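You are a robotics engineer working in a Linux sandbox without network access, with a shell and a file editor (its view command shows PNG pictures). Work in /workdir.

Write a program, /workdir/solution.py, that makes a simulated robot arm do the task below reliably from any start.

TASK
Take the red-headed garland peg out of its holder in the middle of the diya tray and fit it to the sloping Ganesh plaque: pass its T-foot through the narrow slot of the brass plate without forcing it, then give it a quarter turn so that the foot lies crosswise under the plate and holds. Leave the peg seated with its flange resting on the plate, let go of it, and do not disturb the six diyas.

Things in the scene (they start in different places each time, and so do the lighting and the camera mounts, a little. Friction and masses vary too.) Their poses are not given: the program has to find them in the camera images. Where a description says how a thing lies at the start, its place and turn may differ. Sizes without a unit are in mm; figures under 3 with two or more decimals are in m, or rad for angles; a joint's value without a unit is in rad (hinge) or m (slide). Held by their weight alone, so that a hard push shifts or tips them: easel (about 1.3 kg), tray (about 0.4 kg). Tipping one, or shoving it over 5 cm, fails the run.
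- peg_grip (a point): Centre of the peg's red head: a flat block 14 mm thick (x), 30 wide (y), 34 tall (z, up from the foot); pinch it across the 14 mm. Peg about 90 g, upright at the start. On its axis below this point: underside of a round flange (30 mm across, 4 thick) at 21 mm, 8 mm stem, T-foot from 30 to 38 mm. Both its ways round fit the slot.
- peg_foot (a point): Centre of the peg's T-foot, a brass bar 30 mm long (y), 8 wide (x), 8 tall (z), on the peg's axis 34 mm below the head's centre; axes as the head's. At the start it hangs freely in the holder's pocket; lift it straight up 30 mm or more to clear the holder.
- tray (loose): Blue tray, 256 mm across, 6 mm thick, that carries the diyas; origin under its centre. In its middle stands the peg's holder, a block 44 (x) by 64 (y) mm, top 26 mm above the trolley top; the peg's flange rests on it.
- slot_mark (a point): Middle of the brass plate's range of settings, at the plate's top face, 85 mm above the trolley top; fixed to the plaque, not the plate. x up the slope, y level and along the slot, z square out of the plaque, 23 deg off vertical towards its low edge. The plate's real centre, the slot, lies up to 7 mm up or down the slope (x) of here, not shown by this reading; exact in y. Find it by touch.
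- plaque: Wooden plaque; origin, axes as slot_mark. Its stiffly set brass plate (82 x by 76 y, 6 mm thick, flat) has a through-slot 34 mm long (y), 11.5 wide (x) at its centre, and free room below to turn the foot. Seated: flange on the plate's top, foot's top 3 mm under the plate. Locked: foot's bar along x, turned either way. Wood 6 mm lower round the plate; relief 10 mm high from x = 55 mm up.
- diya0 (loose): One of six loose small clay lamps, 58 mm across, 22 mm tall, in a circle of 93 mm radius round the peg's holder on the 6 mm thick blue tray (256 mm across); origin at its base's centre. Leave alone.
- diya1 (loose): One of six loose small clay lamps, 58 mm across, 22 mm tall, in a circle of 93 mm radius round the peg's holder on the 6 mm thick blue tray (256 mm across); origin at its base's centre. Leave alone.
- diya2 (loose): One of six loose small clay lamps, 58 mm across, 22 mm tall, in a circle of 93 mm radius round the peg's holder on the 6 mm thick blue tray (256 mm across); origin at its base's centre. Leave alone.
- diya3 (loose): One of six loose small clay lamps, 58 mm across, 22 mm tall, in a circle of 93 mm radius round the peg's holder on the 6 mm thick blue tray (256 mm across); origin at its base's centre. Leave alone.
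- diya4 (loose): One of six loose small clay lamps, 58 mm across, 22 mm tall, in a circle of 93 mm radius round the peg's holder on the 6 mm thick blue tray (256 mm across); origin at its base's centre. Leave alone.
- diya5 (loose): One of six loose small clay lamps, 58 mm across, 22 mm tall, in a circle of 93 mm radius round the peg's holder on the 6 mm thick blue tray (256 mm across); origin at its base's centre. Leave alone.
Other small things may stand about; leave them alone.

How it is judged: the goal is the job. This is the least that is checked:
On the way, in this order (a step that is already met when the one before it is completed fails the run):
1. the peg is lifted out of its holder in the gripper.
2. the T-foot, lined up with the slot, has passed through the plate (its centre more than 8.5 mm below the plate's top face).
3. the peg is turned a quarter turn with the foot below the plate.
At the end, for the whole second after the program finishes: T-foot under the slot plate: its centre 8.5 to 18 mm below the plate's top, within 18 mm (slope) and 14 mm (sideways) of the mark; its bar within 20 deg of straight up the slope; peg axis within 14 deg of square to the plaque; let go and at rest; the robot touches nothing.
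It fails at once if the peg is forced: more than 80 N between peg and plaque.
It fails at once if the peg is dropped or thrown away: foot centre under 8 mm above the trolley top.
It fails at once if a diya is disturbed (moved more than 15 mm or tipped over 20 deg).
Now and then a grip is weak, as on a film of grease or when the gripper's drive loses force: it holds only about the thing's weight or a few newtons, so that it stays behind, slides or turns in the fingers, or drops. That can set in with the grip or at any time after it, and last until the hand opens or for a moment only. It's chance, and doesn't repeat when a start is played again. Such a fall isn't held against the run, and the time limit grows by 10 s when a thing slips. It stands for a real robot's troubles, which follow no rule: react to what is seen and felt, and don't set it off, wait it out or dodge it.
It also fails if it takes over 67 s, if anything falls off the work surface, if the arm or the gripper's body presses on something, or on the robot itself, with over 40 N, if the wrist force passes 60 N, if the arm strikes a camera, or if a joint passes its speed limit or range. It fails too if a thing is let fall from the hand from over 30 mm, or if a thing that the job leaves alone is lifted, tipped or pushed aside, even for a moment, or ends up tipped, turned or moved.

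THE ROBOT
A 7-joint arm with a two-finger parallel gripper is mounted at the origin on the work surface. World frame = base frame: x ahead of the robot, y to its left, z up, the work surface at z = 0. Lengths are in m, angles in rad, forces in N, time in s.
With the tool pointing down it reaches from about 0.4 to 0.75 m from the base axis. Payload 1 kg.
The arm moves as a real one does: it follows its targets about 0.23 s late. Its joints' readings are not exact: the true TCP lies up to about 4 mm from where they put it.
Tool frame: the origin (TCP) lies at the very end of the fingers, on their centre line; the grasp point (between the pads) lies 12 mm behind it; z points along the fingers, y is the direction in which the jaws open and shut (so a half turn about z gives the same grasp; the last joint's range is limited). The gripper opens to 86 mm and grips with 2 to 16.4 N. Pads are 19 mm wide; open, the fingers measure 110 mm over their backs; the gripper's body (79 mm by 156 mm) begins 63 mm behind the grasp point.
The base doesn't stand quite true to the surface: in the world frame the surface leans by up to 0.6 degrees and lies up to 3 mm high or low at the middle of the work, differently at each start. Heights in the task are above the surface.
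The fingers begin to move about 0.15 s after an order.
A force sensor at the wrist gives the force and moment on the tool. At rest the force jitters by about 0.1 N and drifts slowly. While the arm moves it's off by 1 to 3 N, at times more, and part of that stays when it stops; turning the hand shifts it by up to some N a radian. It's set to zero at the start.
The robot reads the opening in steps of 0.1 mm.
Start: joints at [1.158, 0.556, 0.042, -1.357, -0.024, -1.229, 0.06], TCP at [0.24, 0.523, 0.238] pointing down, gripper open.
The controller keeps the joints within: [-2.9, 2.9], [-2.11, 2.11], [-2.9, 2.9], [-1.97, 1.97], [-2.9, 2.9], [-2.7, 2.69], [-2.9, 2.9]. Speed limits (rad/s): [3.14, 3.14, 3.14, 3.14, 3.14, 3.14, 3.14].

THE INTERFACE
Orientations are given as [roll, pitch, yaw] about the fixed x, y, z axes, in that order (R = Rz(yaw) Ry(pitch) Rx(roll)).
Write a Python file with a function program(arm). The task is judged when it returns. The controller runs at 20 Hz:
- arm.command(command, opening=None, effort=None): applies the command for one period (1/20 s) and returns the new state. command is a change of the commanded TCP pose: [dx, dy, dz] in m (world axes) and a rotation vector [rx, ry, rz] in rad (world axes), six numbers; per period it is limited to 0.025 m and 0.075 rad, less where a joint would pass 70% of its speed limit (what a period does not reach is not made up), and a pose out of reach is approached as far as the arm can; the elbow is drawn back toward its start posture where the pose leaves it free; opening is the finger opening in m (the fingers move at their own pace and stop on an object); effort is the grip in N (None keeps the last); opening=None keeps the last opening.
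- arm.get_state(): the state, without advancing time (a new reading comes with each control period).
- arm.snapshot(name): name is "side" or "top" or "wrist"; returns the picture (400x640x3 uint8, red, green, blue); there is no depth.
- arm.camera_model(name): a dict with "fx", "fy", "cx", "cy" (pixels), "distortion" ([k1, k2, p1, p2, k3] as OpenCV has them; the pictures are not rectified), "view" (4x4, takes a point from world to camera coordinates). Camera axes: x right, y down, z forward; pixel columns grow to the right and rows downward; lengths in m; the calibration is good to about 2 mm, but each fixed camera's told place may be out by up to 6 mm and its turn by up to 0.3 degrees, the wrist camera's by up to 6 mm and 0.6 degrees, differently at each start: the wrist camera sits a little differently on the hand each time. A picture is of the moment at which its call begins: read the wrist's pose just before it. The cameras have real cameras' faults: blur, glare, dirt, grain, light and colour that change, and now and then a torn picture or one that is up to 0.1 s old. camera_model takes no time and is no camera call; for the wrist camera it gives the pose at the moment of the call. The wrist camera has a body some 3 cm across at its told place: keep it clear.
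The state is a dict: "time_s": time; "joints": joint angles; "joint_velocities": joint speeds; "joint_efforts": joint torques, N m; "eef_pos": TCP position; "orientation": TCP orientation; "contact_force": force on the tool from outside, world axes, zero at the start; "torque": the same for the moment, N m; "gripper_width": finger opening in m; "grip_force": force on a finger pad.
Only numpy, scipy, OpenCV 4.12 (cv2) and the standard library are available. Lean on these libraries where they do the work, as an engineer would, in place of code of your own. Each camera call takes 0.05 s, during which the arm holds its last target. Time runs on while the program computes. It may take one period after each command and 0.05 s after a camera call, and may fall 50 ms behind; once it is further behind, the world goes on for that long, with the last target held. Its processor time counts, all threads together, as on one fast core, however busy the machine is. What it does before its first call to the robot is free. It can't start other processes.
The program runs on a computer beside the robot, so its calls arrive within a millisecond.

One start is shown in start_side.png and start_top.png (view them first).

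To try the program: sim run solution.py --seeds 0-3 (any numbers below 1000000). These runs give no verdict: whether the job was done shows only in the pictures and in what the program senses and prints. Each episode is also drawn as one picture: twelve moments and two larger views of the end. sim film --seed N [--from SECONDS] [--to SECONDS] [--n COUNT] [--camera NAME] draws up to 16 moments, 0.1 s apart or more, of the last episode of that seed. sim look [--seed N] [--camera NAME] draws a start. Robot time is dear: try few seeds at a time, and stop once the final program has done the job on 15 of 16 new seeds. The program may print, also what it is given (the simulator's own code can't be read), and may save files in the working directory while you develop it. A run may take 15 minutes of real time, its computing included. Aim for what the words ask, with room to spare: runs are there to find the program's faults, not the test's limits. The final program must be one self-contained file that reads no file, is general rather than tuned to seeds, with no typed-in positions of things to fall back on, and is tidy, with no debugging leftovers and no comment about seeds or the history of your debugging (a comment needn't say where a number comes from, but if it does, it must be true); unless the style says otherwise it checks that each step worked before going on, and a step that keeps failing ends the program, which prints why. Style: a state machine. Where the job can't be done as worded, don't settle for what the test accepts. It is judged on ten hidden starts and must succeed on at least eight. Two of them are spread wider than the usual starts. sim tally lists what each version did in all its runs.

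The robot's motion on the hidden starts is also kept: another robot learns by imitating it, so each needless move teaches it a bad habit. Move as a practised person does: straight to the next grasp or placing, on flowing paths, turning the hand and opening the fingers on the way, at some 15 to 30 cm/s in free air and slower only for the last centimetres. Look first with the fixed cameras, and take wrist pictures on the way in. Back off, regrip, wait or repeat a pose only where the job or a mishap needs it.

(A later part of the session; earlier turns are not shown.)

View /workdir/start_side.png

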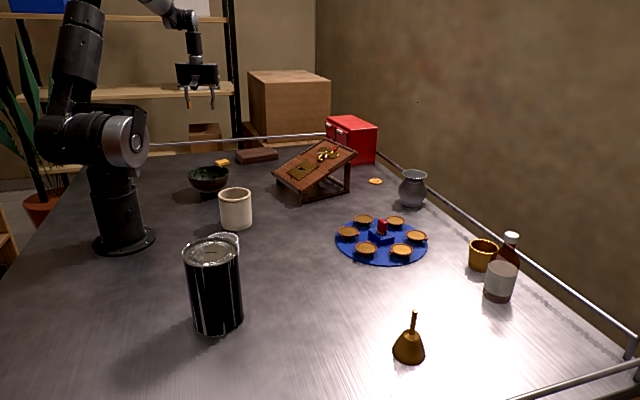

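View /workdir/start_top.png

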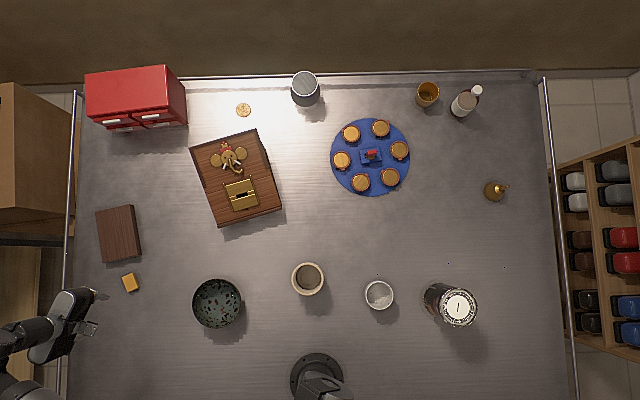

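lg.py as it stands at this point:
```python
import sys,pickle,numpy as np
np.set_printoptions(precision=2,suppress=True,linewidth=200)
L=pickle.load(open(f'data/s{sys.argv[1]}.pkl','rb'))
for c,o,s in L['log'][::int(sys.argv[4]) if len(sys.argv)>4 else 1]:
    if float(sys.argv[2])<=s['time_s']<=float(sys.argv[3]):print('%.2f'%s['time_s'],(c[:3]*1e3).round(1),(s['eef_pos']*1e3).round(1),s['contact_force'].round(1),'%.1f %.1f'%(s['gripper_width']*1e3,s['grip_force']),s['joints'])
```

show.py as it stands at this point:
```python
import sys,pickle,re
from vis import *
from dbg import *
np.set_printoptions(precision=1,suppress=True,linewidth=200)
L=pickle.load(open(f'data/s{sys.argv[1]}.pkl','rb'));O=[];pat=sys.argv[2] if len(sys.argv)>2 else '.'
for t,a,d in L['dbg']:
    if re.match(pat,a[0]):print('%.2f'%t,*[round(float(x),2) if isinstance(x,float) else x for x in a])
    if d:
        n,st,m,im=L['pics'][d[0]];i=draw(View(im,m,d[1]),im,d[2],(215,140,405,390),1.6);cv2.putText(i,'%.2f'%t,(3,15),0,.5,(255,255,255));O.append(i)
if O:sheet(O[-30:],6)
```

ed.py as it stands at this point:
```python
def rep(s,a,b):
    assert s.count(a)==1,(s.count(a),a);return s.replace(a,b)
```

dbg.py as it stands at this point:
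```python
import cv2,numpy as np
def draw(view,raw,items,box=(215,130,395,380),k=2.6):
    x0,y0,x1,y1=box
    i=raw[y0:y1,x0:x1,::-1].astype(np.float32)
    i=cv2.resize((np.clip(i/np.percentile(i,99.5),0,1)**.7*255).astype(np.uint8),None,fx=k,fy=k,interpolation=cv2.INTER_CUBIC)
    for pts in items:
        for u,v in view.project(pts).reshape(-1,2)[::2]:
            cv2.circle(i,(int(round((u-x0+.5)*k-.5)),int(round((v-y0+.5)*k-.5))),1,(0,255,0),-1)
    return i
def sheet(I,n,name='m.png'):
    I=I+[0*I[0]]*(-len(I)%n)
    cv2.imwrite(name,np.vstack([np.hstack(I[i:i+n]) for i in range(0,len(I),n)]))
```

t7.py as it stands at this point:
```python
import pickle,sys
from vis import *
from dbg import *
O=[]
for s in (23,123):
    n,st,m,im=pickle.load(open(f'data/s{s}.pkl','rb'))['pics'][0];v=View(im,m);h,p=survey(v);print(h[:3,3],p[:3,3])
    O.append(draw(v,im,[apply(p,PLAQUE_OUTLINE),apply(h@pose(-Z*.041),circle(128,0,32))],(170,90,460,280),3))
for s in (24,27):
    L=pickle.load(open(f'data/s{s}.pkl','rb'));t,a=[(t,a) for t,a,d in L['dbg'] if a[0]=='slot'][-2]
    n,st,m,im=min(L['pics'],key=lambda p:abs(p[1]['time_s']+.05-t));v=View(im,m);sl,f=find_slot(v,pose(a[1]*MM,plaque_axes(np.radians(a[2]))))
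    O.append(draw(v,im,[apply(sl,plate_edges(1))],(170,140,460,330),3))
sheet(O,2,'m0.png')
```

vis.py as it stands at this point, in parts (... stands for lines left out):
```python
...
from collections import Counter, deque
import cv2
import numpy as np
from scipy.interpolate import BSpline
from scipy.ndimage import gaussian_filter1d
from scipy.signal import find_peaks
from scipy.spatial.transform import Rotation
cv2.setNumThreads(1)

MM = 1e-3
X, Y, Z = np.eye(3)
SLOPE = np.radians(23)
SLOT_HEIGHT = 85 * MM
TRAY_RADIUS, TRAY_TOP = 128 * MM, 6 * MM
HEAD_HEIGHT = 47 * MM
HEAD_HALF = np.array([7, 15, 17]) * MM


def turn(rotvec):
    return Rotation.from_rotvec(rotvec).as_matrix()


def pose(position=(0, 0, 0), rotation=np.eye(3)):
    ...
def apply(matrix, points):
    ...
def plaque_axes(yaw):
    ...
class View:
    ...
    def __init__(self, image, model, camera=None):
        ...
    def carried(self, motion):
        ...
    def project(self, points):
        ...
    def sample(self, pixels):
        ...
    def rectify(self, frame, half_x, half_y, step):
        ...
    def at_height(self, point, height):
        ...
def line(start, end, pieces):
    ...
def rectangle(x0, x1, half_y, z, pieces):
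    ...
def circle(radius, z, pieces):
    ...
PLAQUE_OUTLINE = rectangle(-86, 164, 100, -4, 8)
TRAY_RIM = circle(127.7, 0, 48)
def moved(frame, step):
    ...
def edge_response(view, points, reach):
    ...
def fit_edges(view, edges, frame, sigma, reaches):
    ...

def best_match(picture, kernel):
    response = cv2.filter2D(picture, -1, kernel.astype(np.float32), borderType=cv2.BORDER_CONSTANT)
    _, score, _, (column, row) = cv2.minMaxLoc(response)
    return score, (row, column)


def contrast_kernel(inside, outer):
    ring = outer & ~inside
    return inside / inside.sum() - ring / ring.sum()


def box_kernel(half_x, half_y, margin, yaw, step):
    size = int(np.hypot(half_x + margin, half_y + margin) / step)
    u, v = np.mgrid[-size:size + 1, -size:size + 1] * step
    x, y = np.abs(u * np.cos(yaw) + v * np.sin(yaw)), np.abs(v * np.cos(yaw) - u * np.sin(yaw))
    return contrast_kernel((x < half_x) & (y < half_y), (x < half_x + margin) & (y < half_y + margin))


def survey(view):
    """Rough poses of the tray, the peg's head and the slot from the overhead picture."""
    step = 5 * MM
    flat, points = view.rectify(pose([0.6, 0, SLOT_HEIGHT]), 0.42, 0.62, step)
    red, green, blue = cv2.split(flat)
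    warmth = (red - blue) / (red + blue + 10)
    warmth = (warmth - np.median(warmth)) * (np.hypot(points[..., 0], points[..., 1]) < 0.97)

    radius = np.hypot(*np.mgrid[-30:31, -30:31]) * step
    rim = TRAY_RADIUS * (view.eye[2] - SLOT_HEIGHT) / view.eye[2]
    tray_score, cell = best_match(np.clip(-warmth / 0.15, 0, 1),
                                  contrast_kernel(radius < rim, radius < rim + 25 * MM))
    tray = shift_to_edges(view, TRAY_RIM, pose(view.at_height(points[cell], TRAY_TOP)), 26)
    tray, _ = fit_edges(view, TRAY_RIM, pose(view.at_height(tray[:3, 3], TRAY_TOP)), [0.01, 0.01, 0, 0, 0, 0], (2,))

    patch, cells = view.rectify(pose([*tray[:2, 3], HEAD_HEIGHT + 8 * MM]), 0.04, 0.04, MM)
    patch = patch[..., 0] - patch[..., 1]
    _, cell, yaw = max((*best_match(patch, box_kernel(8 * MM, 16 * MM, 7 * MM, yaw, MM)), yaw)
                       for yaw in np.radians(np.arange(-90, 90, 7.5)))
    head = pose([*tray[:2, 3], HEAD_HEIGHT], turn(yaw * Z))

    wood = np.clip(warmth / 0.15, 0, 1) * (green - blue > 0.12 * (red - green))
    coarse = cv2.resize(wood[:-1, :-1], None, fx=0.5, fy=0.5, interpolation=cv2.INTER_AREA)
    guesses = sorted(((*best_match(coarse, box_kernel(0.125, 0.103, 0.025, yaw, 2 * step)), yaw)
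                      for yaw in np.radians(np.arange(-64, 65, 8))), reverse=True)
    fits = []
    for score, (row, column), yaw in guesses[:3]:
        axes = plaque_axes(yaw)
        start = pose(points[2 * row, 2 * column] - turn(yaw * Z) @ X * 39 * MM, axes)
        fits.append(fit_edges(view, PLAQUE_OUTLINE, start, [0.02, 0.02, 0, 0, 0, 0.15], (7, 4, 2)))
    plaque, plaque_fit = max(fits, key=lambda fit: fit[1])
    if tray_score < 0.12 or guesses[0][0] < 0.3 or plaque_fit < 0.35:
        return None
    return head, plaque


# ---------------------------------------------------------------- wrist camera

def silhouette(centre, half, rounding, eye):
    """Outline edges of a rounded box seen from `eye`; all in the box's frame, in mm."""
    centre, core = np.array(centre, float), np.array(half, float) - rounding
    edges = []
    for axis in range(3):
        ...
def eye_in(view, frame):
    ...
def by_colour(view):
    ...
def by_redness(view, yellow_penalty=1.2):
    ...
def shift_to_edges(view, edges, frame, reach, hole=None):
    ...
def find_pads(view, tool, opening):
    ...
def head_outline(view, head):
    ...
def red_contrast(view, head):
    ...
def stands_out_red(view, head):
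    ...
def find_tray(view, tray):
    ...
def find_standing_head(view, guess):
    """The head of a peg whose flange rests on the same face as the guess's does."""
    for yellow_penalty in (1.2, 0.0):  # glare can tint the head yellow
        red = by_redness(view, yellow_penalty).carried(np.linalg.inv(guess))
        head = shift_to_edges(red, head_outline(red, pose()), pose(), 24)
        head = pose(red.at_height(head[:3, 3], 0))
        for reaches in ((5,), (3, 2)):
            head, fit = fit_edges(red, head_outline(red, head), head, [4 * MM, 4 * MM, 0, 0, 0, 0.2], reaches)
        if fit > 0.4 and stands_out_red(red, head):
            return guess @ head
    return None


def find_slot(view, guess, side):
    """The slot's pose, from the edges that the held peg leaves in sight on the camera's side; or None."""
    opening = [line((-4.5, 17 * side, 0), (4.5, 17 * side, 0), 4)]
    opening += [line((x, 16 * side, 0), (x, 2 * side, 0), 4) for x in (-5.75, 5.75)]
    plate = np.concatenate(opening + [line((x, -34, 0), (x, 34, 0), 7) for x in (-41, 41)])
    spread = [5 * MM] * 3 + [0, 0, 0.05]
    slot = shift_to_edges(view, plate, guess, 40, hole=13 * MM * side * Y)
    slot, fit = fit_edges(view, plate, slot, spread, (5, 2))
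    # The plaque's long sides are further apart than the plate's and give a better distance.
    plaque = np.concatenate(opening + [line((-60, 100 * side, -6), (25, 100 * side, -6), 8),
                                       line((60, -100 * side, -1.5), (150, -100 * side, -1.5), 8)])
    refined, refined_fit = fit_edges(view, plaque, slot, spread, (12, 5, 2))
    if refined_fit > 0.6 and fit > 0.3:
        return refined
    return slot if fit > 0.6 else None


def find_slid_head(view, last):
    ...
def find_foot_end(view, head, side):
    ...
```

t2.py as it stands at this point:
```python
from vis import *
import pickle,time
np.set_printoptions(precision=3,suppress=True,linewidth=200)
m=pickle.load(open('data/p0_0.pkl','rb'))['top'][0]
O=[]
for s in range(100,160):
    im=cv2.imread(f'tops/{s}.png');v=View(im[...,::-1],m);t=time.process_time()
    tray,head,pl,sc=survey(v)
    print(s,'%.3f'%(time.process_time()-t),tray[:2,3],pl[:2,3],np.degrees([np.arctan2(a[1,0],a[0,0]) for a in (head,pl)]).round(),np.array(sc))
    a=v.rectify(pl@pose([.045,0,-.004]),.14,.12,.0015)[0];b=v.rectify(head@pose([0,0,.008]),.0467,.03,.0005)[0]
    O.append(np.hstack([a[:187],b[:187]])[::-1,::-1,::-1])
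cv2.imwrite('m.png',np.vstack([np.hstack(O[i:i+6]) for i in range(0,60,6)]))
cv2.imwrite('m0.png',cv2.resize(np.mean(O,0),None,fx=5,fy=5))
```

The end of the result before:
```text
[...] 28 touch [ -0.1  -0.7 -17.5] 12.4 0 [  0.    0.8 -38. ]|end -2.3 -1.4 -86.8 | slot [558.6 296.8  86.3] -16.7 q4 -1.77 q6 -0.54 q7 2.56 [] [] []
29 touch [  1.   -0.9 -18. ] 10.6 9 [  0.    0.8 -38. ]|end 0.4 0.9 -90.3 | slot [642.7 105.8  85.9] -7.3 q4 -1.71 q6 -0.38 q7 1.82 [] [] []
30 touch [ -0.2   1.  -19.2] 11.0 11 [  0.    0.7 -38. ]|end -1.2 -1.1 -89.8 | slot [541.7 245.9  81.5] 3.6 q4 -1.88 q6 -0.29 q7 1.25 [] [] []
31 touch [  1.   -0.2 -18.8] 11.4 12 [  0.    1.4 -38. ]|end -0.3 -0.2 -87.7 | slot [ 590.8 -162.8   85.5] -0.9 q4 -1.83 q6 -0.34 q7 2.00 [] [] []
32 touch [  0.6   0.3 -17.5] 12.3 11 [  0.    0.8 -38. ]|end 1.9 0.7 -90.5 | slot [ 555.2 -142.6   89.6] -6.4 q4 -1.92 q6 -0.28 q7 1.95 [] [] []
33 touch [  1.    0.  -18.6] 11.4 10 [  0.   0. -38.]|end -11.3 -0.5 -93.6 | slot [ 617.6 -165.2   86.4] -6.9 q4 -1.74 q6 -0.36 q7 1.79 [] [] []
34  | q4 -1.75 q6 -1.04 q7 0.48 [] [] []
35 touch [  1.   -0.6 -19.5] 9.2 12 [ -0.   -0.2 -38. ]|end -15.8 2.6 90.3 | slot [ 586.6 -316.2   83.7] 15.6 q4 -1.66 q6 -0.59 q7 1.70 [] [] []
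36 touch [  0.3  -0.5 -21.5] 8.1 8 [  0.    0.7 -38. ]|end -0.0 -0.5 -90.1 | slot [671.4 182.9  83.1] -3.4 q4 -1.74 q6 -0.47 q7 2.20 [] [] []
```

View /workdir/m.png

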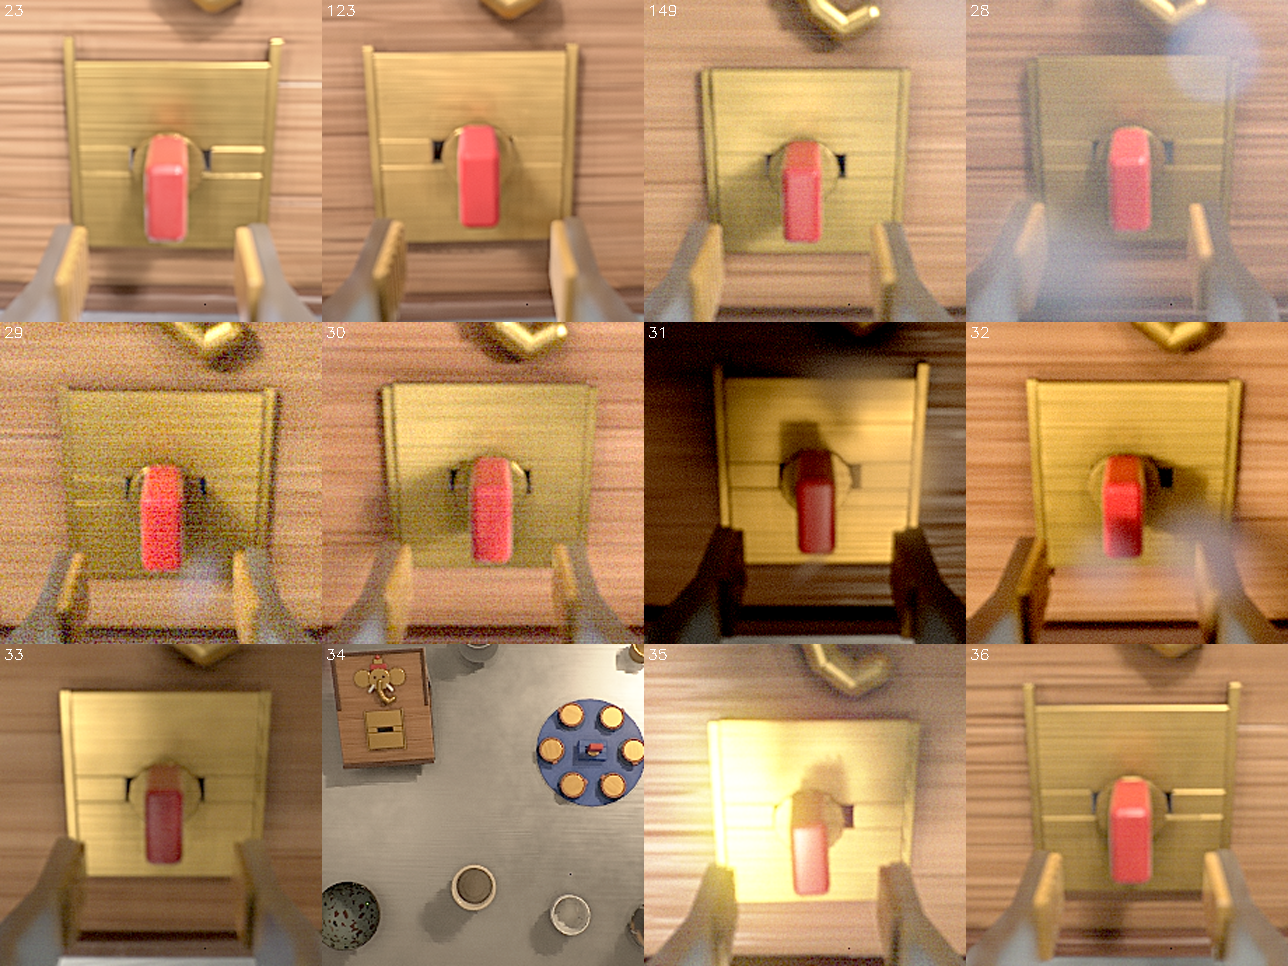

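```bash
cd /workdir; python3 lg.py 34 0 15 12; python3 lg.py 29 5 6.6 2;python3 lg.py 123 5.6 6.9 2; python3 show.py 36 'ins|slot' | head -30;python3 show.py 31 'ins|slot' | head -28; python3 show.py 149 'ins|feel' | awk 'NR%3==0'; sed -i 's/(23,123)/(34,)/; s/(170,90,460,280),3/(0,0,640,400),2/; s/for s in (24,27)/for s in ()/; s/sheet(O,2/sheet(O,1/' t7.py; python3 t7.py
```

View /workdir/m0.png

```text
0.10 [ 1.5 -3.3 -0.1] [236.9 520.  235.5] [-0.1  0.2 -0.1] 85.5 0.0 [ 1.16  0.56  0.04 -1.37 -0.02 -1.23  0.06]
0.70 [  5.9 -12.7  -0.4] [265.9 465.5 236.4] [ 0.3 -0.  -2.1] 44.0 0.0 [ 1.1   0.49  0.   -1.48 -0.   -1.17 -0.03]
1.30 [  5.9 -12.7  -0.4] [335.7 317.3 232.9] [-0.7 -0.2  0.6] 44.0 0.0 [ 0.9   0.37 -0.12 -1.69  0.05 -1.08 -0.2 ]
1.90 [  5.9 -12.7  -0.5] [404.9 165.  230.1] [ 0.8  1.6 -0.1] 44.0 0.0 [ 0.63  0.35 -0.24 -1.75  0.09 -1.04 -0.35]
2.50 [  5.9 -12.7  -0.7] [474.1  13.8 222.3] [-0.2  0.5  2.2] 44.0 0.0 [ 0.28  0.45 -0.29 -1.64  0.14 -1.06 -0.44]
3.10 [  5.9 -12.7  -0.9] [ 543.7 -140.4  214.6] [-0.8  0.7 -0.7] 44.0 0.0 [-0.06  0.62 -0.25 -1.38  0.15 -1.16 -0.46]
3.70 [  5.9 -12.7  -1.2] [ 615.3 -291.4  202.9] [ 0.1 -0.4  0.5] 44.0 0.0 [-0.36  0.86 -0.11 -0.93  0.08 -1.35 -0.45]
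4.30 [  8.1 -18.6  -1.8] [ 665.  -400.6  176.9] [-0.1 -1.3 -0.8] 44.0 0.0 [-0.58  1.17  0.5  -0.26 -0.47 -1.76 -0.47]
5.05 [ 0.1 -0.1  0. ] [ 655.3 -213.5   42.2] [-0.2  0.5 -0.1] 26.0 0.0 [-0.32  0.99  0.08 -1.11 -0.08 -1.05 -1.8 ]
5.15 [0. 0. 0.] [ 655.7 -213.8   41.8] [-0.1  0.3 -0.1] 18.1 0.0 [-0.32  0.99  0.08 -1.11 -0.08 -1.05 -1.8 ]
5.25 [0. 0. 0.] [ 656.  -213.9   41.7] [0.2 0.7 0.8] 13.9 16.4 [-0.32  0.99  0.09 -1.11 -0.08 -1.05 -1.8 ]
5.35 [ 0.  -0.   1.3] [ 656.  -213.9   41.7] [-0.4  0.7  0.6] 13.9 16.4 [-0.32  0.99  0.09 -1.11 -0.08 -1.05 -1.8 ]
5.45 [-0.   0.   3.1] [ 656.  -213.9   41.7] [-0.4  0.8  1. ] 13.9 12.6 [-0.32  0.99  0.09 -1.11 -0.09 -1.05 -1.79]
5.55 [0. 0. 5.] [ 655.8 -213.9   41.6] [1.  0.  0.3] 13.9 9.8 [-0.32  0.99  0.09 -1.11 -0.09 -1.05 -1.79]
5.65 [ -1.4   0.9 -22.5] [ 654.1 -212.6   43.2] [ 1.7 -0.2 -2.1] 13.9 9.8 [-0.32  0.99  0.09 -1.11 -0.09 -1.06 -1.79]
5.75 [ 1.1 -0.6  0.1] [ 653.8 -212.9   49.6] [ 0.3 -0.5  1.3] 13.9 16.4 [-0.32  0.98  0.09 -1.11 -0.09 -1.07 -1.79]
5.85 [0. 0. 0.] [ 653.  -213.3   46.1] [-0.4  0.5 -2.2] 13.9 16.4 [-0.32  0.98  0.09 -1.11 -0.09 -1.06 -1.79]
5.95 [0. 0. 0.] [ 657.1 -214.9   48.3] [0.9 0.4 0.3] 13.9 16.4 [-0.32  0.98  0.09 -1.11 -0.09 -1.06 -1.79]
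6.05 [0. 0. 0.] [ 656.2 -214.    45.3] [-0.6  1.2 -0.9] 13.9 16.4 [-0.32  0.98  0.09 -1.11 -0.09 -1.05 -1.79]
6.15 [0. 0. 0.] [ 656.8 -214.4   44.3] [-0.2  0.   0.1] 25.1 0.0 [-0.32  0.98  0.1  -1.11 -0.09 -1.05 -1.79]
6.25 [0. 0. 0.] [ 656.6 -214.4   43.3] [-0.4  0.2 -0. ] 40.3 0.0 [-0.33  0.99  0.1  -1.11 -0.09 -1.05 -1.79]
6.45 [0. 0. 0.] [ 656.8 -214.3   42.5] [-0.3  0.2 -0. ] 43.9 0.0 [-0.33  0.99  0.1  -1.11 -0.09 -1.05 -1.79]
6.60 [-0.1 -0.2 -0. ] [ 656.9 -214.3   42.3] [-0.4  0.3 -0. ] 44.0 0.0 [-0.33  0.99  0.1  -1.11 -0.09 -1.05 -1.79]
5.65 [0. 0. 0.] [532.3  98.8  38.8] [ 0.4 -1.2 -0.1] 14.9 0.0 [ 0.37  0.82 -0.23 -1.59  0.24 -0.76  2.32]
5.75 [0.  0.  1.3] [532.5  98.7  38.7] [-1.2 -0.7  7. ] 13.9 16.4 [ 0.37  0.82 -0.22 -1.59  0.23 -0.76  2.33]
5.85 [0.  0.  2.2] [532.5  98.7  38.7] [-0.7 -0.3  4.6] 13.9 16.4 [ 0.36  0.82 -0.22 -1.59  0.23 -0.76  2.33]
5.95 [-0.9 -0.1 -9.6] [531.6  98.7  38.7] [-0.4 -0.4 -1.1] 14.0 3.1 [ 0.36  0.81 -0.21 -1.6   0.22 -0.76  2.34]
6.05 [-1.3 -0.6  0.2] [533.1  99.   41.6] [-0.1 -1.1  0.1] 14.0 2.9 [ 0.35  0.81 -0.2  -1.6   0.21 -0.76  2.35]
6.15 [0. 0. 0.] [531.3  98.6  39.6] [ 0.5 -0.6  0.1] 14.0 2.9 [ 0.35  0.81 -0.2  -1.61  0.21 -0.75  2.35]
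6.25 [0. 0. 0.] [530.1  98.1  38.7] [ 0.4 -0.8  0.1] 14.0 2.9 [ 0.35  0.8  -0.19 -1.61  0.2  -0.75  2.35]
6.35 [0. 0. 0.] [530.1  98.1  38.7] [ 0.5 -0.6 -0.1] 14.0 2.9 [ 0.34  0.8  -0.19 -1.62  0.2  -0.74  2.36]
6.45 [0. 0. 0.] [529.9  98.1  38.7] [-0.1 -0.6 -0.1] 17.9 0.0 [ 0.34  0.8  -0.18 -1.62  0.19 -0.74  2.36]
6.55 [0. 0. 0.] [529.8  98.1  38.6] [ 0.4 -0.7 -0.1] 33.7 0.0 [ 0.34  0.8  -0.17 -1.62  0.19 -0.74  2.37]
6.70 [0. 0. 0.] [530.   98.1  38.7] [-0.  -0.7  0.1] 43.6 0.0 [ 0.33  0.79 -0.17 -1.62  0.18 -0.74  2.37]
6.90 [0. 0. 0.] [530.   98.1  38.7] [ 0.1 -0.7 -0.4] 44.0 0.0 [ 0.33  0.79 -0.16 -1.63  0.17 -0.74  2.38]
6.95 slot [670.1 176.3  83.2] -3.07 1 tcp [  6.5 -49.1 111.5]
7.10 slot [670.6 183.1  83.4] -3.21 1 tcp [  8.7 -19.5 105.1]
7.25 slot [670.7 183.3  83.7] -3.09 1 tcp [ 6.8 -9.9 92.3]
7.40 slot [670.9 183.2  83.5] -3.2 1 tcp [ 4.8 -7.8 76.5]
7.55 slot [671.  183.3  83.6] -3.16 1 tcp [ 2.4 -6.6 63.5]
7.70 slot [671.2 183.1  83.4] -3.25 1 tcp [ 0.4 -6.4 54.2]
7.85 slot [671.2 183.1  83.3] -3.25 1 tcp [-1.6 -4.9 47.5]
8.00 slot [671.2 183.   83.2] -3.38 1 tcp [-2.5 -0.9 42.4]
8.10 ins 3.9 [-1.  -1.7  9. ] [ 0.3  0.  -0.3]
8.15 ins 3.9 [-1.1 -1.8  8. ] [ 0.   0.1 -0.1]
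8.20 ins 3.9 [-0.8 -1.7  7.3] [-0.4  0.1 -0.1]
8.25 ins 3.9 [-0.5 -1.5  6.6] [-0.2  0.2  0.2]
8.30 slot [671.8 182.9  83.1] -1.37 1 tcp [-1.  -0.9 36.8]
8.35 ins 3.9 [-0.3 -1.6  6. ] [-0.2 -0.3  0.2]
8.40 ins 3.9 [-0.1 -1.6  5.8] [ 0.2 -0.1  0. ]
8.45 ins 3.9 [-0.  -1.5  5.7] [ 0.1 -0.4 -0.1]
8.50 ins 3.9 [ 0.1 -1.4  5.6] [ 0.2 -0.  -0.1]
8.55 slot [671.4 182.9  83.1] -3.45 1 tcp [-0.  -1.3 35.4]
8.60 ins 3.9 [ 0.1 -1.1  5.5] [0.4 0.1 0.1]
8.65 ins 2.8 [ 0.2 -1.   5.4] [0.2 0.1 0.2]
8.70 ins 1.7 [ 0.2 -0.9  5.3] [-0.3 -0.   0.3]
8.75 ins 0.6 [ 0.4 -0.8  5.1] [-0.1  0.1  0.1]
8.80 ins -0.5 [ 0.4 -0.7  4.5] [0.2 0.1 0.2]
8.85 ins -1.6 [ 0.1 -0.8  3.6] [-0.1  0.2  0.2]
8.90 ins -2.7 [-0.3 -0.9  2.5] [-0.1 -0.3  0. ]
8.95 ins -3.8 [-0.4 -0.8  1.4] [-0.8 -0.3 -0.3]
9.00 ins -4.9 [-0.1 -0.7  0.4] [-0.2  0.2 -0.3]
9.05 ins -6.0 [ 0.1 -0.6 -0.7] [ 0.2  0.5 -0.3]
9.10 ins -7.1 [ 0.  -0.6 -1.8] [-0.4  0.3 -0.3]
9.15 ins -8.2 [-0.1 -0.6 -2.9] [-0.6  0.3  0. ]
6.20 slot [ 592.3 -164.7   83.3] -0.17 1 tcp [ 16.7  28.1 109. ]
6.35 slot [ 592.  -163.7   84.2] -0.83 1 tcp [ 16.4   6.2 100.3]
6.50 slot [ 591.4 -162.9   85.7] -0.83 1 tcp [16.5 -1.8 85. ]
6.65 slot [ 591.4 -162.9   85.6] -0.79 1 tcp [ 7.4  0.2 68.6]
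6.80 slot [ 592.2 -163.8   84.1] -1.13 1 tcp [ 4.2  2.5 58.4]
6.95 slot [ 592.2 -163.7   84.2] -1.08 1 tcp [ 1.6  2.2 50.6]
7.10 slot [ 591.5 -162.8   85.9] -0.63 1 tcp [ 0.3  1.7 42.9]
7.25 ins 3.9 [-2.3  2.7  7.5] [0.  0.2 0.4]
7.30 ins 3.9 [-2.5  2.7  6.6] [ 0.2 -0.2  0.3]
7.35 ins 3.9 [-2.6  2.7  6. ] [0.2 0.  0.2]
7.40 ins 3.9 [-3.   2.8  5.6] [0.2 0.1 0. ]
7.45 slot [ 592.2 -159.6   84.6] -1.15 1 tcp [-3.  -1.9 36.8]
7.50 ins 3.9 [-2.1  2.3  6.3] [-0.1  0.3 -0.1]
7.55 ins 3.9 [-1.2  1.8  6.4] [ 0.  -0.1 -0.2]
7.60 ins 3.9 [-0.5  1.4  6.3] [ 0.2 -0.1 -0.1]
7.65 ins 3.9 [-0.2  1.3  5.9] [ 0.3 -0.6  0. ]
7.70 slot [ 592.2 -163.4   84.2] -1.21 1 tcp [ 0.1  0.5 36.5]
7.75 ins 3.9 [0.4 1.7 5.8] [-0.3  0.  -0.2]
7.80 ins 3.9 [0.6 1.6 5.7] [ 0.1 -0.3 -0. ]
7.85 ins 3.9 [0.7 1.3 5.5] [-0.1  0.  -0.2]
7.90 ins 3.9 [0.8 1.1 5.4] [0.2 0.1 0. ]
7.95 slot [ 590.8 -162.8   85.5] -0.89 1 tcp [ 1.6 -0.6 33.8]
8.00 ins 3.9 [0.5 0.2 4.6] [ 0.2 -0.   0.1]
8.05 ins 2.8 [0.5 0.1 4.5] [-0.2  0.2  0.2]
8.10 ins 1.7 [0.5 0.1 4.5] [-0.1  0.1 -0.2]
8.15 ins 0.6 [0.7 0.1 4.4] [-0.3 -0.1  0.5]
8.20 ins -0.5 [0.9 0.2 4. ] [-0.2 -0.5  0.4]
8.25 ins -1.6 [0.9 0.3 3.2] [-0.1 -0.2  0.5]
8.10 ins 3.9 [-0.8 -4.3  6.1] [-0.1  0.1  0.3]
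8.30 ins 3.9 [-0.3 -3.6  5.1] [ 0.3 -0.4  0.2]
8.50 ins 3.9 [-0.7 -3.3  4.3] [ 0.3 -0.5 -0.2]
8.65 ins 3.9 [-1.3 -1.1  3.9] [-0.  0.  0.]
8.85 ins 3.9 [-0.7 -1.1  4.3] [-0.2  0.4 -0.2]
9.05 ins 3.9 [-0.3 -1.4  4.5] [-0.2  0.1 -0. ]
9.25 ins 3.9 [-0.3 -2.3  4.6] [ 0.3 -0.1 -0.3]
9.40 ins 0.6 [-0.3 -1.8  4.3] [-0.1  0.4 -0.1]
9.55 ins -2.7 [ 0.4 -2.5  3.2] [-0.1 -0.5  0.5]
9.70 ins -6.0 [-0.2 -1.2 -0.2] [-0.6 -0.   0.3]
10.00 feel -3.76 [0. 0. 0.] [ 1.  -1.4 -3.7] [0.9 0.6 8.3]
10.15 feel -2.86 [0.1 0.3 0. ] [ 1.  -1.3 -3.7] [0.7 1.  9.2]
10.30 feel -1.96 [-0.5  0.5  0. ] [ 1.  -1.3 -3.7] [0.5 0.1 8.1]
10.45 feel -1.27 [-1.  -0.2  0. ] [ 0.1 -1.2 -3. ] [ 0.9 -0.3  0.9]
10.60 feel -1.94 [-0.5 -1.3  0. ] [-2.1 -0.4 -2.4] [0.1 0.7 0.2]
10.75 feel -2.78 [ 0.9 -1.5  0. ] [-1.6 -1.7 -2. ] [0.2 0.2 0.1]
10.90 feel -3.65 [ 2.  -0.5  0. ] [ 0.  -0.4 -2.2] [0.  0.2 0.3]
11.05 feel -4.45 [2.1 1.  0. ] [ 1.2  0.6 -2.9] [0.4 0.  0.2]
11.20 feel -5.28 [1.2 2.2 0. ] [ 1.9  1.  -3.7] [0.1 0.1 0.3]
11.35 feel -6.09 [-0.1  2.7  0. ] [ 1.6  1.2 -4.6] [-0.4  0.2  0.1]
11.50 ins -7.72 [ 1.6  0.7 -5.5] [ 0.2 -0.1  0.4]
11.65 ins -11.02 [ 0.6  0.5 -6.8] [-0.3 -0.9 -0.4]
11.80 ins -14.32 [ 2.4 -0.4 -8.3] [-0.3  0.1  0.7]
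11.95 ins -16.97 [  2.2  -0.1 -11.8] [-0.1  0.4 -0. ]
12.10 ins -18.32 [  2.1   0.3 -15.1] [-0.1  0.2  0.1]
12.25 ins -19.67 [  2.2   0.5 -17.1] [-0.3  0.1 -0.2]
12.40 ins -21.02 [  2.2   0.7 -18.6] [0.1 0.3 0. ]
12.55 ins -22.37 [  2.3   0.8 -19.7] [-0.1  0.4  5.3]
[ 0.77577035 -0.64195575  0.047     ] [0.63456181 0.21332482 0.085     ]
```

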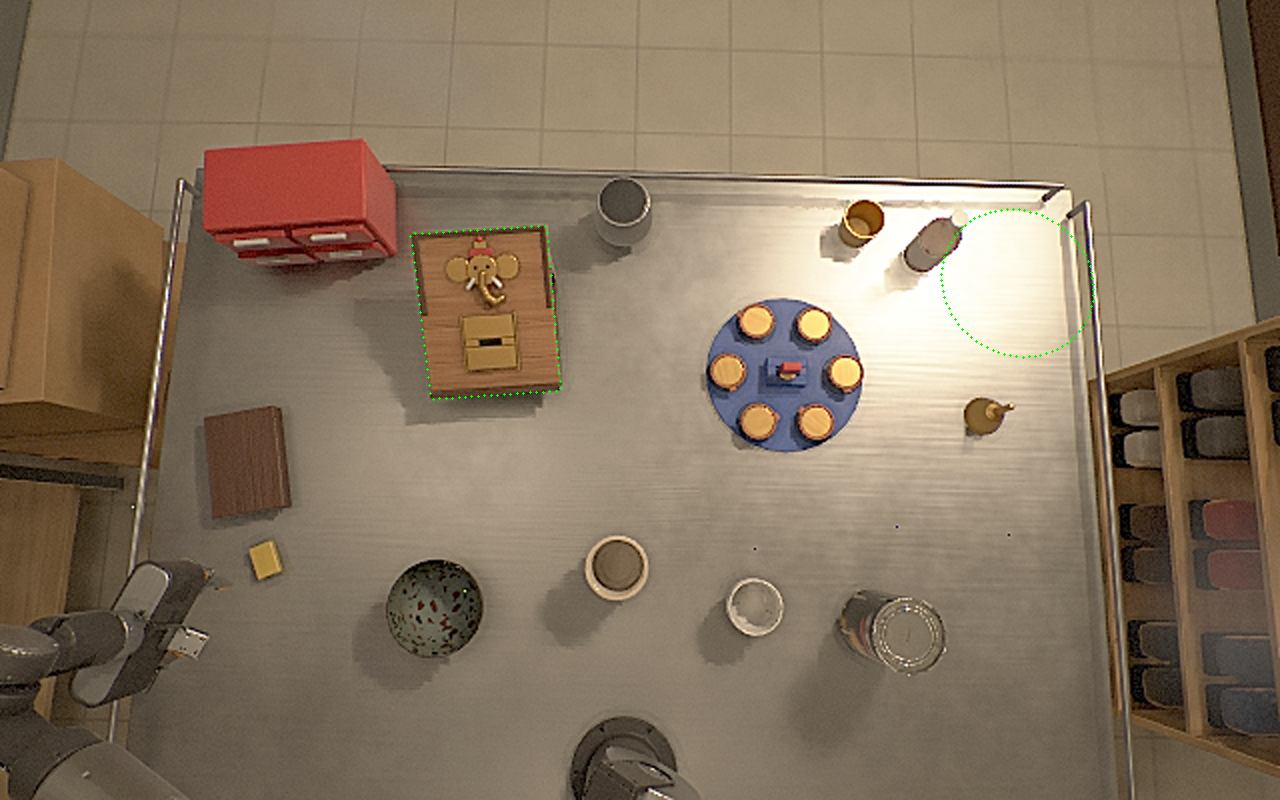

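```bash
cd /workdir; python3 - <<'E'
from ed import rep
s=open('vis.py').read()
a=s.index("def survey(view)");b=s.index("# ---------------------------------------------------------------- wrist camera")
s=s[:a]+'''def locate_tray(view, warmth, points, step):
    """The tray's pose, matched as a blue disc with a ring of six warm lamps; or None."""
    x, y = np.mgrid[-28:29, -28:29] * step * view.eye[2] / (view.eye[2] - SLOT_HEIGHT)
    matches = []
    for phase in np.radians(np.arange(0, 60, 10)):
        pattern = -np.float32(np.hypot(x, y) < TRAY_RADIUS)
        for angle in phase + np.arange(6) * np.pi / 3:
            pattern[np.hypot(x - DIYA_RING * np.cos(angle), y - DIYA_RING * np.sin(angle)) < DIYA_RADIUS] = 1
        _, score, _, (column, row) = cv2.minMaxLoc(cv2.matchTemplate(warmth, pattern, cv2.TM_CCOEFF_NORMED))
        matches.append((score, row + 28, column + 28))
    score, row, column = max(matches)
    STAT.append(score)
    if score < 0.5:
        return None
    tray = pose([*view.at_height(points[row, column], 2 * TRAY_TOP)[:2], TRAY_TOP])
    return fit_edges(view, TRAY_RIM, tray, [5 * MM, 5 * MM, 0, 0, 0, 0], (3, 2))[0]


def locate_head(view, tray):
    """The head's pose: over the tray's middle, turned as the red patch there is."""
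    patch, _ = view.rectify(pose([*tray[:2, 3], HEAD_HEIGHT + 8 * MM]), 0.04, 0.04, MM)
    patch = patch[..., 0] - patch[..., 1]
    patch -= np.median(patch)
    yaw = max(np.radians(np.arange(-90, 90, 7.5)),
              key=lambda yaw: best_match(patch, box_kernel(8 * MM, 16 * MM, 7 * MM, yaw, MM))[0])
    return pose([*tray[:2, 3], HEAD_HEIGHT], turn(yaw * Z))


def locate_plaque(view, wood, points, step):
    """The slot's rough pose, from the wood-coloured patch whose edges fit the plaque best; or None."""
    kernels = {yaw: box_kernel(0.125, 0.103, 0.025, yaw, step) for yaw in np.radians(np.arange(-64, 65, 8))}
    fits = []
    for _ in range(3):
        guesses = sorted(((*best_match(wood, kernel), yaw) for yaw, kernel in kernels.items()), reverse=True)
        for score, cell, yaw in guesses[:2]:
            start = pose(points[cell] - turn(yaw * Z) @ PLAQUE_OUTLINE.mean((0, 1)) * [1, 1, 0], plaque_axes(yaw))
            start = shift_to_edges(view, PLAQUE_OUTLINE, start, 14)
            start[:3, 3] = view.at_height(start[:3, 3], SLOT_HEIGHT)
            plaque, fit = fit_edges(view, PLAQUE_OUTLINE, start, [0.02, 0.02, 0, 0, 0, 0.15], (6, 3, 2))
            fits.append((score + fit, plaque))
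        score, plaque = max(fits, key=lambda entry: entry[0])
        if score > 1.2:
            break
        wood = wood * (np.linalg.norm(points - points[guesses[0][1]], axis=-1) > 0.1)
    STAT.append(score)
    return plaque if score > 0.8 else None


def survey(view):
    """Rough poses of the peg's head and of the slot from the overhead picture; or None."""
    step = 5 * MM
    flat, points = view.rectify(pose([0.6, 0, SLOT_HEIGHT]), 0.42, 0.66, step)
    red, green, blue = cv2.split(cv2.GaussianBlur(flat, (3, 3), 0))
    warmth = (red - blue) / (red + blue + 10)
    warmth -= np.median(warmth)
    near = np.hypot(points[..., 0], points[..., 1]) < 0.99
    wood = np.clip(warmth / 0.15, 0, 1) * (green - blue > 0.12 * (red - green)) * near
    tray = locate_tray(view, warmth, points, step)
    slot = locate_plaque(view, wood[::2, ::2], points[::2, ::2], 2 * step)
    return None if tray is None or slot is None else (locate_head(view, tray), slot)


'''+s[b:]
s=rep(s,"HEAD_HEIGHT = 47 * MM\n","DIYA_RING, DIYA_RADIUS = 93 * MM, 29 * MM\nHEAD_HEIGHT = 47 * MM\nSTAT = []\n")
s=rep(s,'''def contrast_kernel(inside, outer):
    ring = outer & ~inside
    return inside / inside.sum() - ring / ring.sum()


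''','')
s=rep(s,"    return contrast_kernel((x < half_x) & (y < half_y), (x < half_x + margin) & (y < half_y + margin))","""    inside = (x < half_x) & (y < half_y)
    ring = (x < half_x + margin) & (y < half_y + margin) & ~inside
    return inside / inside.sum() - ring / ring.sum()""")
s=rep(s,"        head = shift_to_edges(red, head_outline(red, pose()), pose(), 24)\n","""        # The front face can be shaded or mirror the brass; then the red ends at the top's near edge.
        near_y = 14 * np.sign(red.eye[1])
        edges = np.concatenate([head_outline(red, pose()), line((-5, near_y, 16), (5, near_y, 16), 3)])
        head = shift_to_edges(red, edges, pose(), 24)
""")
s=s.replace("-100 * side, -1.5)","-100 * side, -0.5)")
open('vis.py','w').write(s)
E
for s in $(seq 200 299); do p=$(sim look --seed $s --camera top | awk '{print $2}'); mv $p tops/$s.png; done
cat > t2.py <<'E'
from vis import *
from dbg import *
import pickle,time,glob
np.set_printoptions(precision=3,suppress=True,linewidth=200)
m=pickle.load(open('data/p0_0.pkl','rb'))['top'][0]
V=[(f[5:8],View(cv2.imread(f)[...,::-1],m)) for f in sorted(glob.glob('tops/*'))]
for f in glob.glob('data/s*.pkl'):
    n,st,mm,im=pickle.load(open(f,'rb'))['pics'][0];V.append((f[5:-4],View(im,mm)))
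O=[];R=[]
for s,v in V:
    t=time.process_time();r=survey(v);t=time.process_time()-t
    if r is None or STAT[-2]<.75 or STAT[-1]<1.2:print(s,r is None,np.array(STAT[-2:]),'%.2f'%t)
    if r is None:continue
    head,pl=r;R.append([t,*head[:2,3],*pl[:2,3],np.hypot(*pl[:2,3]),*np.degrees([np.arctan2(a[1,0],a[0,0]) for a in r])])
    if R[-1][5]<.5 or R[-1][5]>.76 or np.hypot(*head[:2,3])>.75 or abs(R[-1][6])>50:print('extreme',s,np.array(R[-1][1:]))
    a=v.rectify(pl@pose([.04,0,-.004]),.14,.12,.003)[0];b=v.rectify(head@pose([0,0,.008]),.0467,.025,.001)[0]
    i=np.hstack([a[:93],b[:93]])[::-1,::-1,::-1].astype(np.uint8).copy();cv2.putText(i,s,(1,10),0,.35,(255,255,255));O.append(i)
print(np.min(R,0),np.median(R,0),np.max(R,0),sep='\n');sheet(O,13)
E
python3 t2.py; python3 - <<'E'
import pickle,numpy as np
for s in (23,123,149,28,29,30,31,32,33,35,36):
    D=pickle.load(open(f'/workdir/data/s{s}.pkl','rb'))['dbg'];I=np.array([[*a[2],*a[3]] for t,a,d in D if a[0]=='ins' and -13<a[2][2]<-5]);print(s,I.mean(0).round(1))
E
```

View /workdir/m.png

```text
100 False [0.749 1.485] 0.07
104 False [0.731 1.236] 0.07
extreme 111 [ 0.549 -0.144  0.599  0.179  0.625 52.5    5.394]
115 False [0.744 1.162] 0.16
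extreme 123 [  0.544   0.111   0.469  -0.152   0.493 -37.5   -12.139]
127 False [0.75  1.202] 0.09
140 False [0.814 1.168] 0.18
142 False [0.758 1.145] 0.18
146 False [0.736 1.63 ] 0.10
extreme 149 [ 0.533 -0.141  0.47   0.169  0.499 15.     6.145]
155 False [0.861 1.139] 0.19
extreme 157 [  0.608   0.148   0.463  -0.161   0.491  15.    -12.16 ]
200 False [0.823 1.168] 0.16
213 False [0.733 1.678] 0.10
extreme 213 [  0.686   0.262   0.47   -0.15    0.494 -37.5    -7.499]
extreme 214 [  0.605  -0.199   0.69    0.1     0.698 -52.5    12.688]
217 False [0.765 1.173] 0.14
extreme 220 [ 0.537  0.255  0.643 -0.227  0.682 60.    14.226]
222 False [0.654 1.3  ] 0.10
225 False [0.718 1.415] 0.10
228 False [0.727 1.336] 0.10
237 False [0.716 1.432] 0.09
238 False [0.804 1.158] 0.17
239 False [0.731 1.234] 0.10
extreme 239 [  0.593  -0.326   0.674   0.24    0.715 -82.5    -3.743]
241 False [0.718 1.496] 0.09
247 False [0.789 1.185] 0.17
250 False [0.774 1.172] 0.17
252 False [0.742 1.463] 0.09
extreme 255 [ 0.573  0.272  0.605 -0.09   0.611 60.     0.925]
extreme 256 [ 0.669 -0.179  0.562  0.258  0.618 52.5   -1.281]
258 False [0.713 1.647] 0.10
264 False [0.712 1.469] 0.11
269 False [0.736 1.58 ] 0.11
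270 False [0.759 1.171] 0.19
279 False [0.728 1.569] 0.11
extreme 279 [  0.653   0.261   0.483  -0.125   0.499 -37.5   -10.874]
288 False [0.748 1.799] 0.10
extreme 295 [ 0.469  0.165  0.47  -0.135  0.489 45.    12.57 ]
s23 False [0.679 1.78 ] 0.06
extreme s149 [ 0.53  -0.133  0.457  0.172  0.488 15.     7.832]
extreme s123 [  0.539   0.105   0.472  -0.162   0.499 -37.5   -10.808]
[  0.062   0.449  -0.342   0.457  -0.339   0.488 -82.5   -20.223]
[ 0.095  0.593 -0.083  0.594  0.08   0.633  0.    -1.141]
[ 0.187  0.702  0.339  0.728  0.337  0.759 60.    17.405]
23 [ 0.4  0.2 -9.  -0.   0.3  0.1]
123 [-0.5 -0.2 -9.1  0.2 -0.   0.2]
149 [ 1.7  0.2 -8.   0.   0.   0.3]
28 [ 0.  -0.6 -9.2 -0.  -0.3 -0.2]
29 [ 0.2  0.4 -9.  -0.2  0.4 -0.1]
30 [-0.4  0.4 -8.9 -0.  -0.4  0.4]
31 [ 0.5  0.3 -9.  -0.3 -0.2  0.1]
32 [ 0.3  0.4 -9.  -0.2 -0.3  0.3]
33 [ 0.7  0.1 -8.9  0.3  0.2  0. ]
35 [ 0.3  0.1 -9.  -0.   0.  -0. ]
36 [-0.1 -0.6 -8.9 -0.3  0.   0.1]
```

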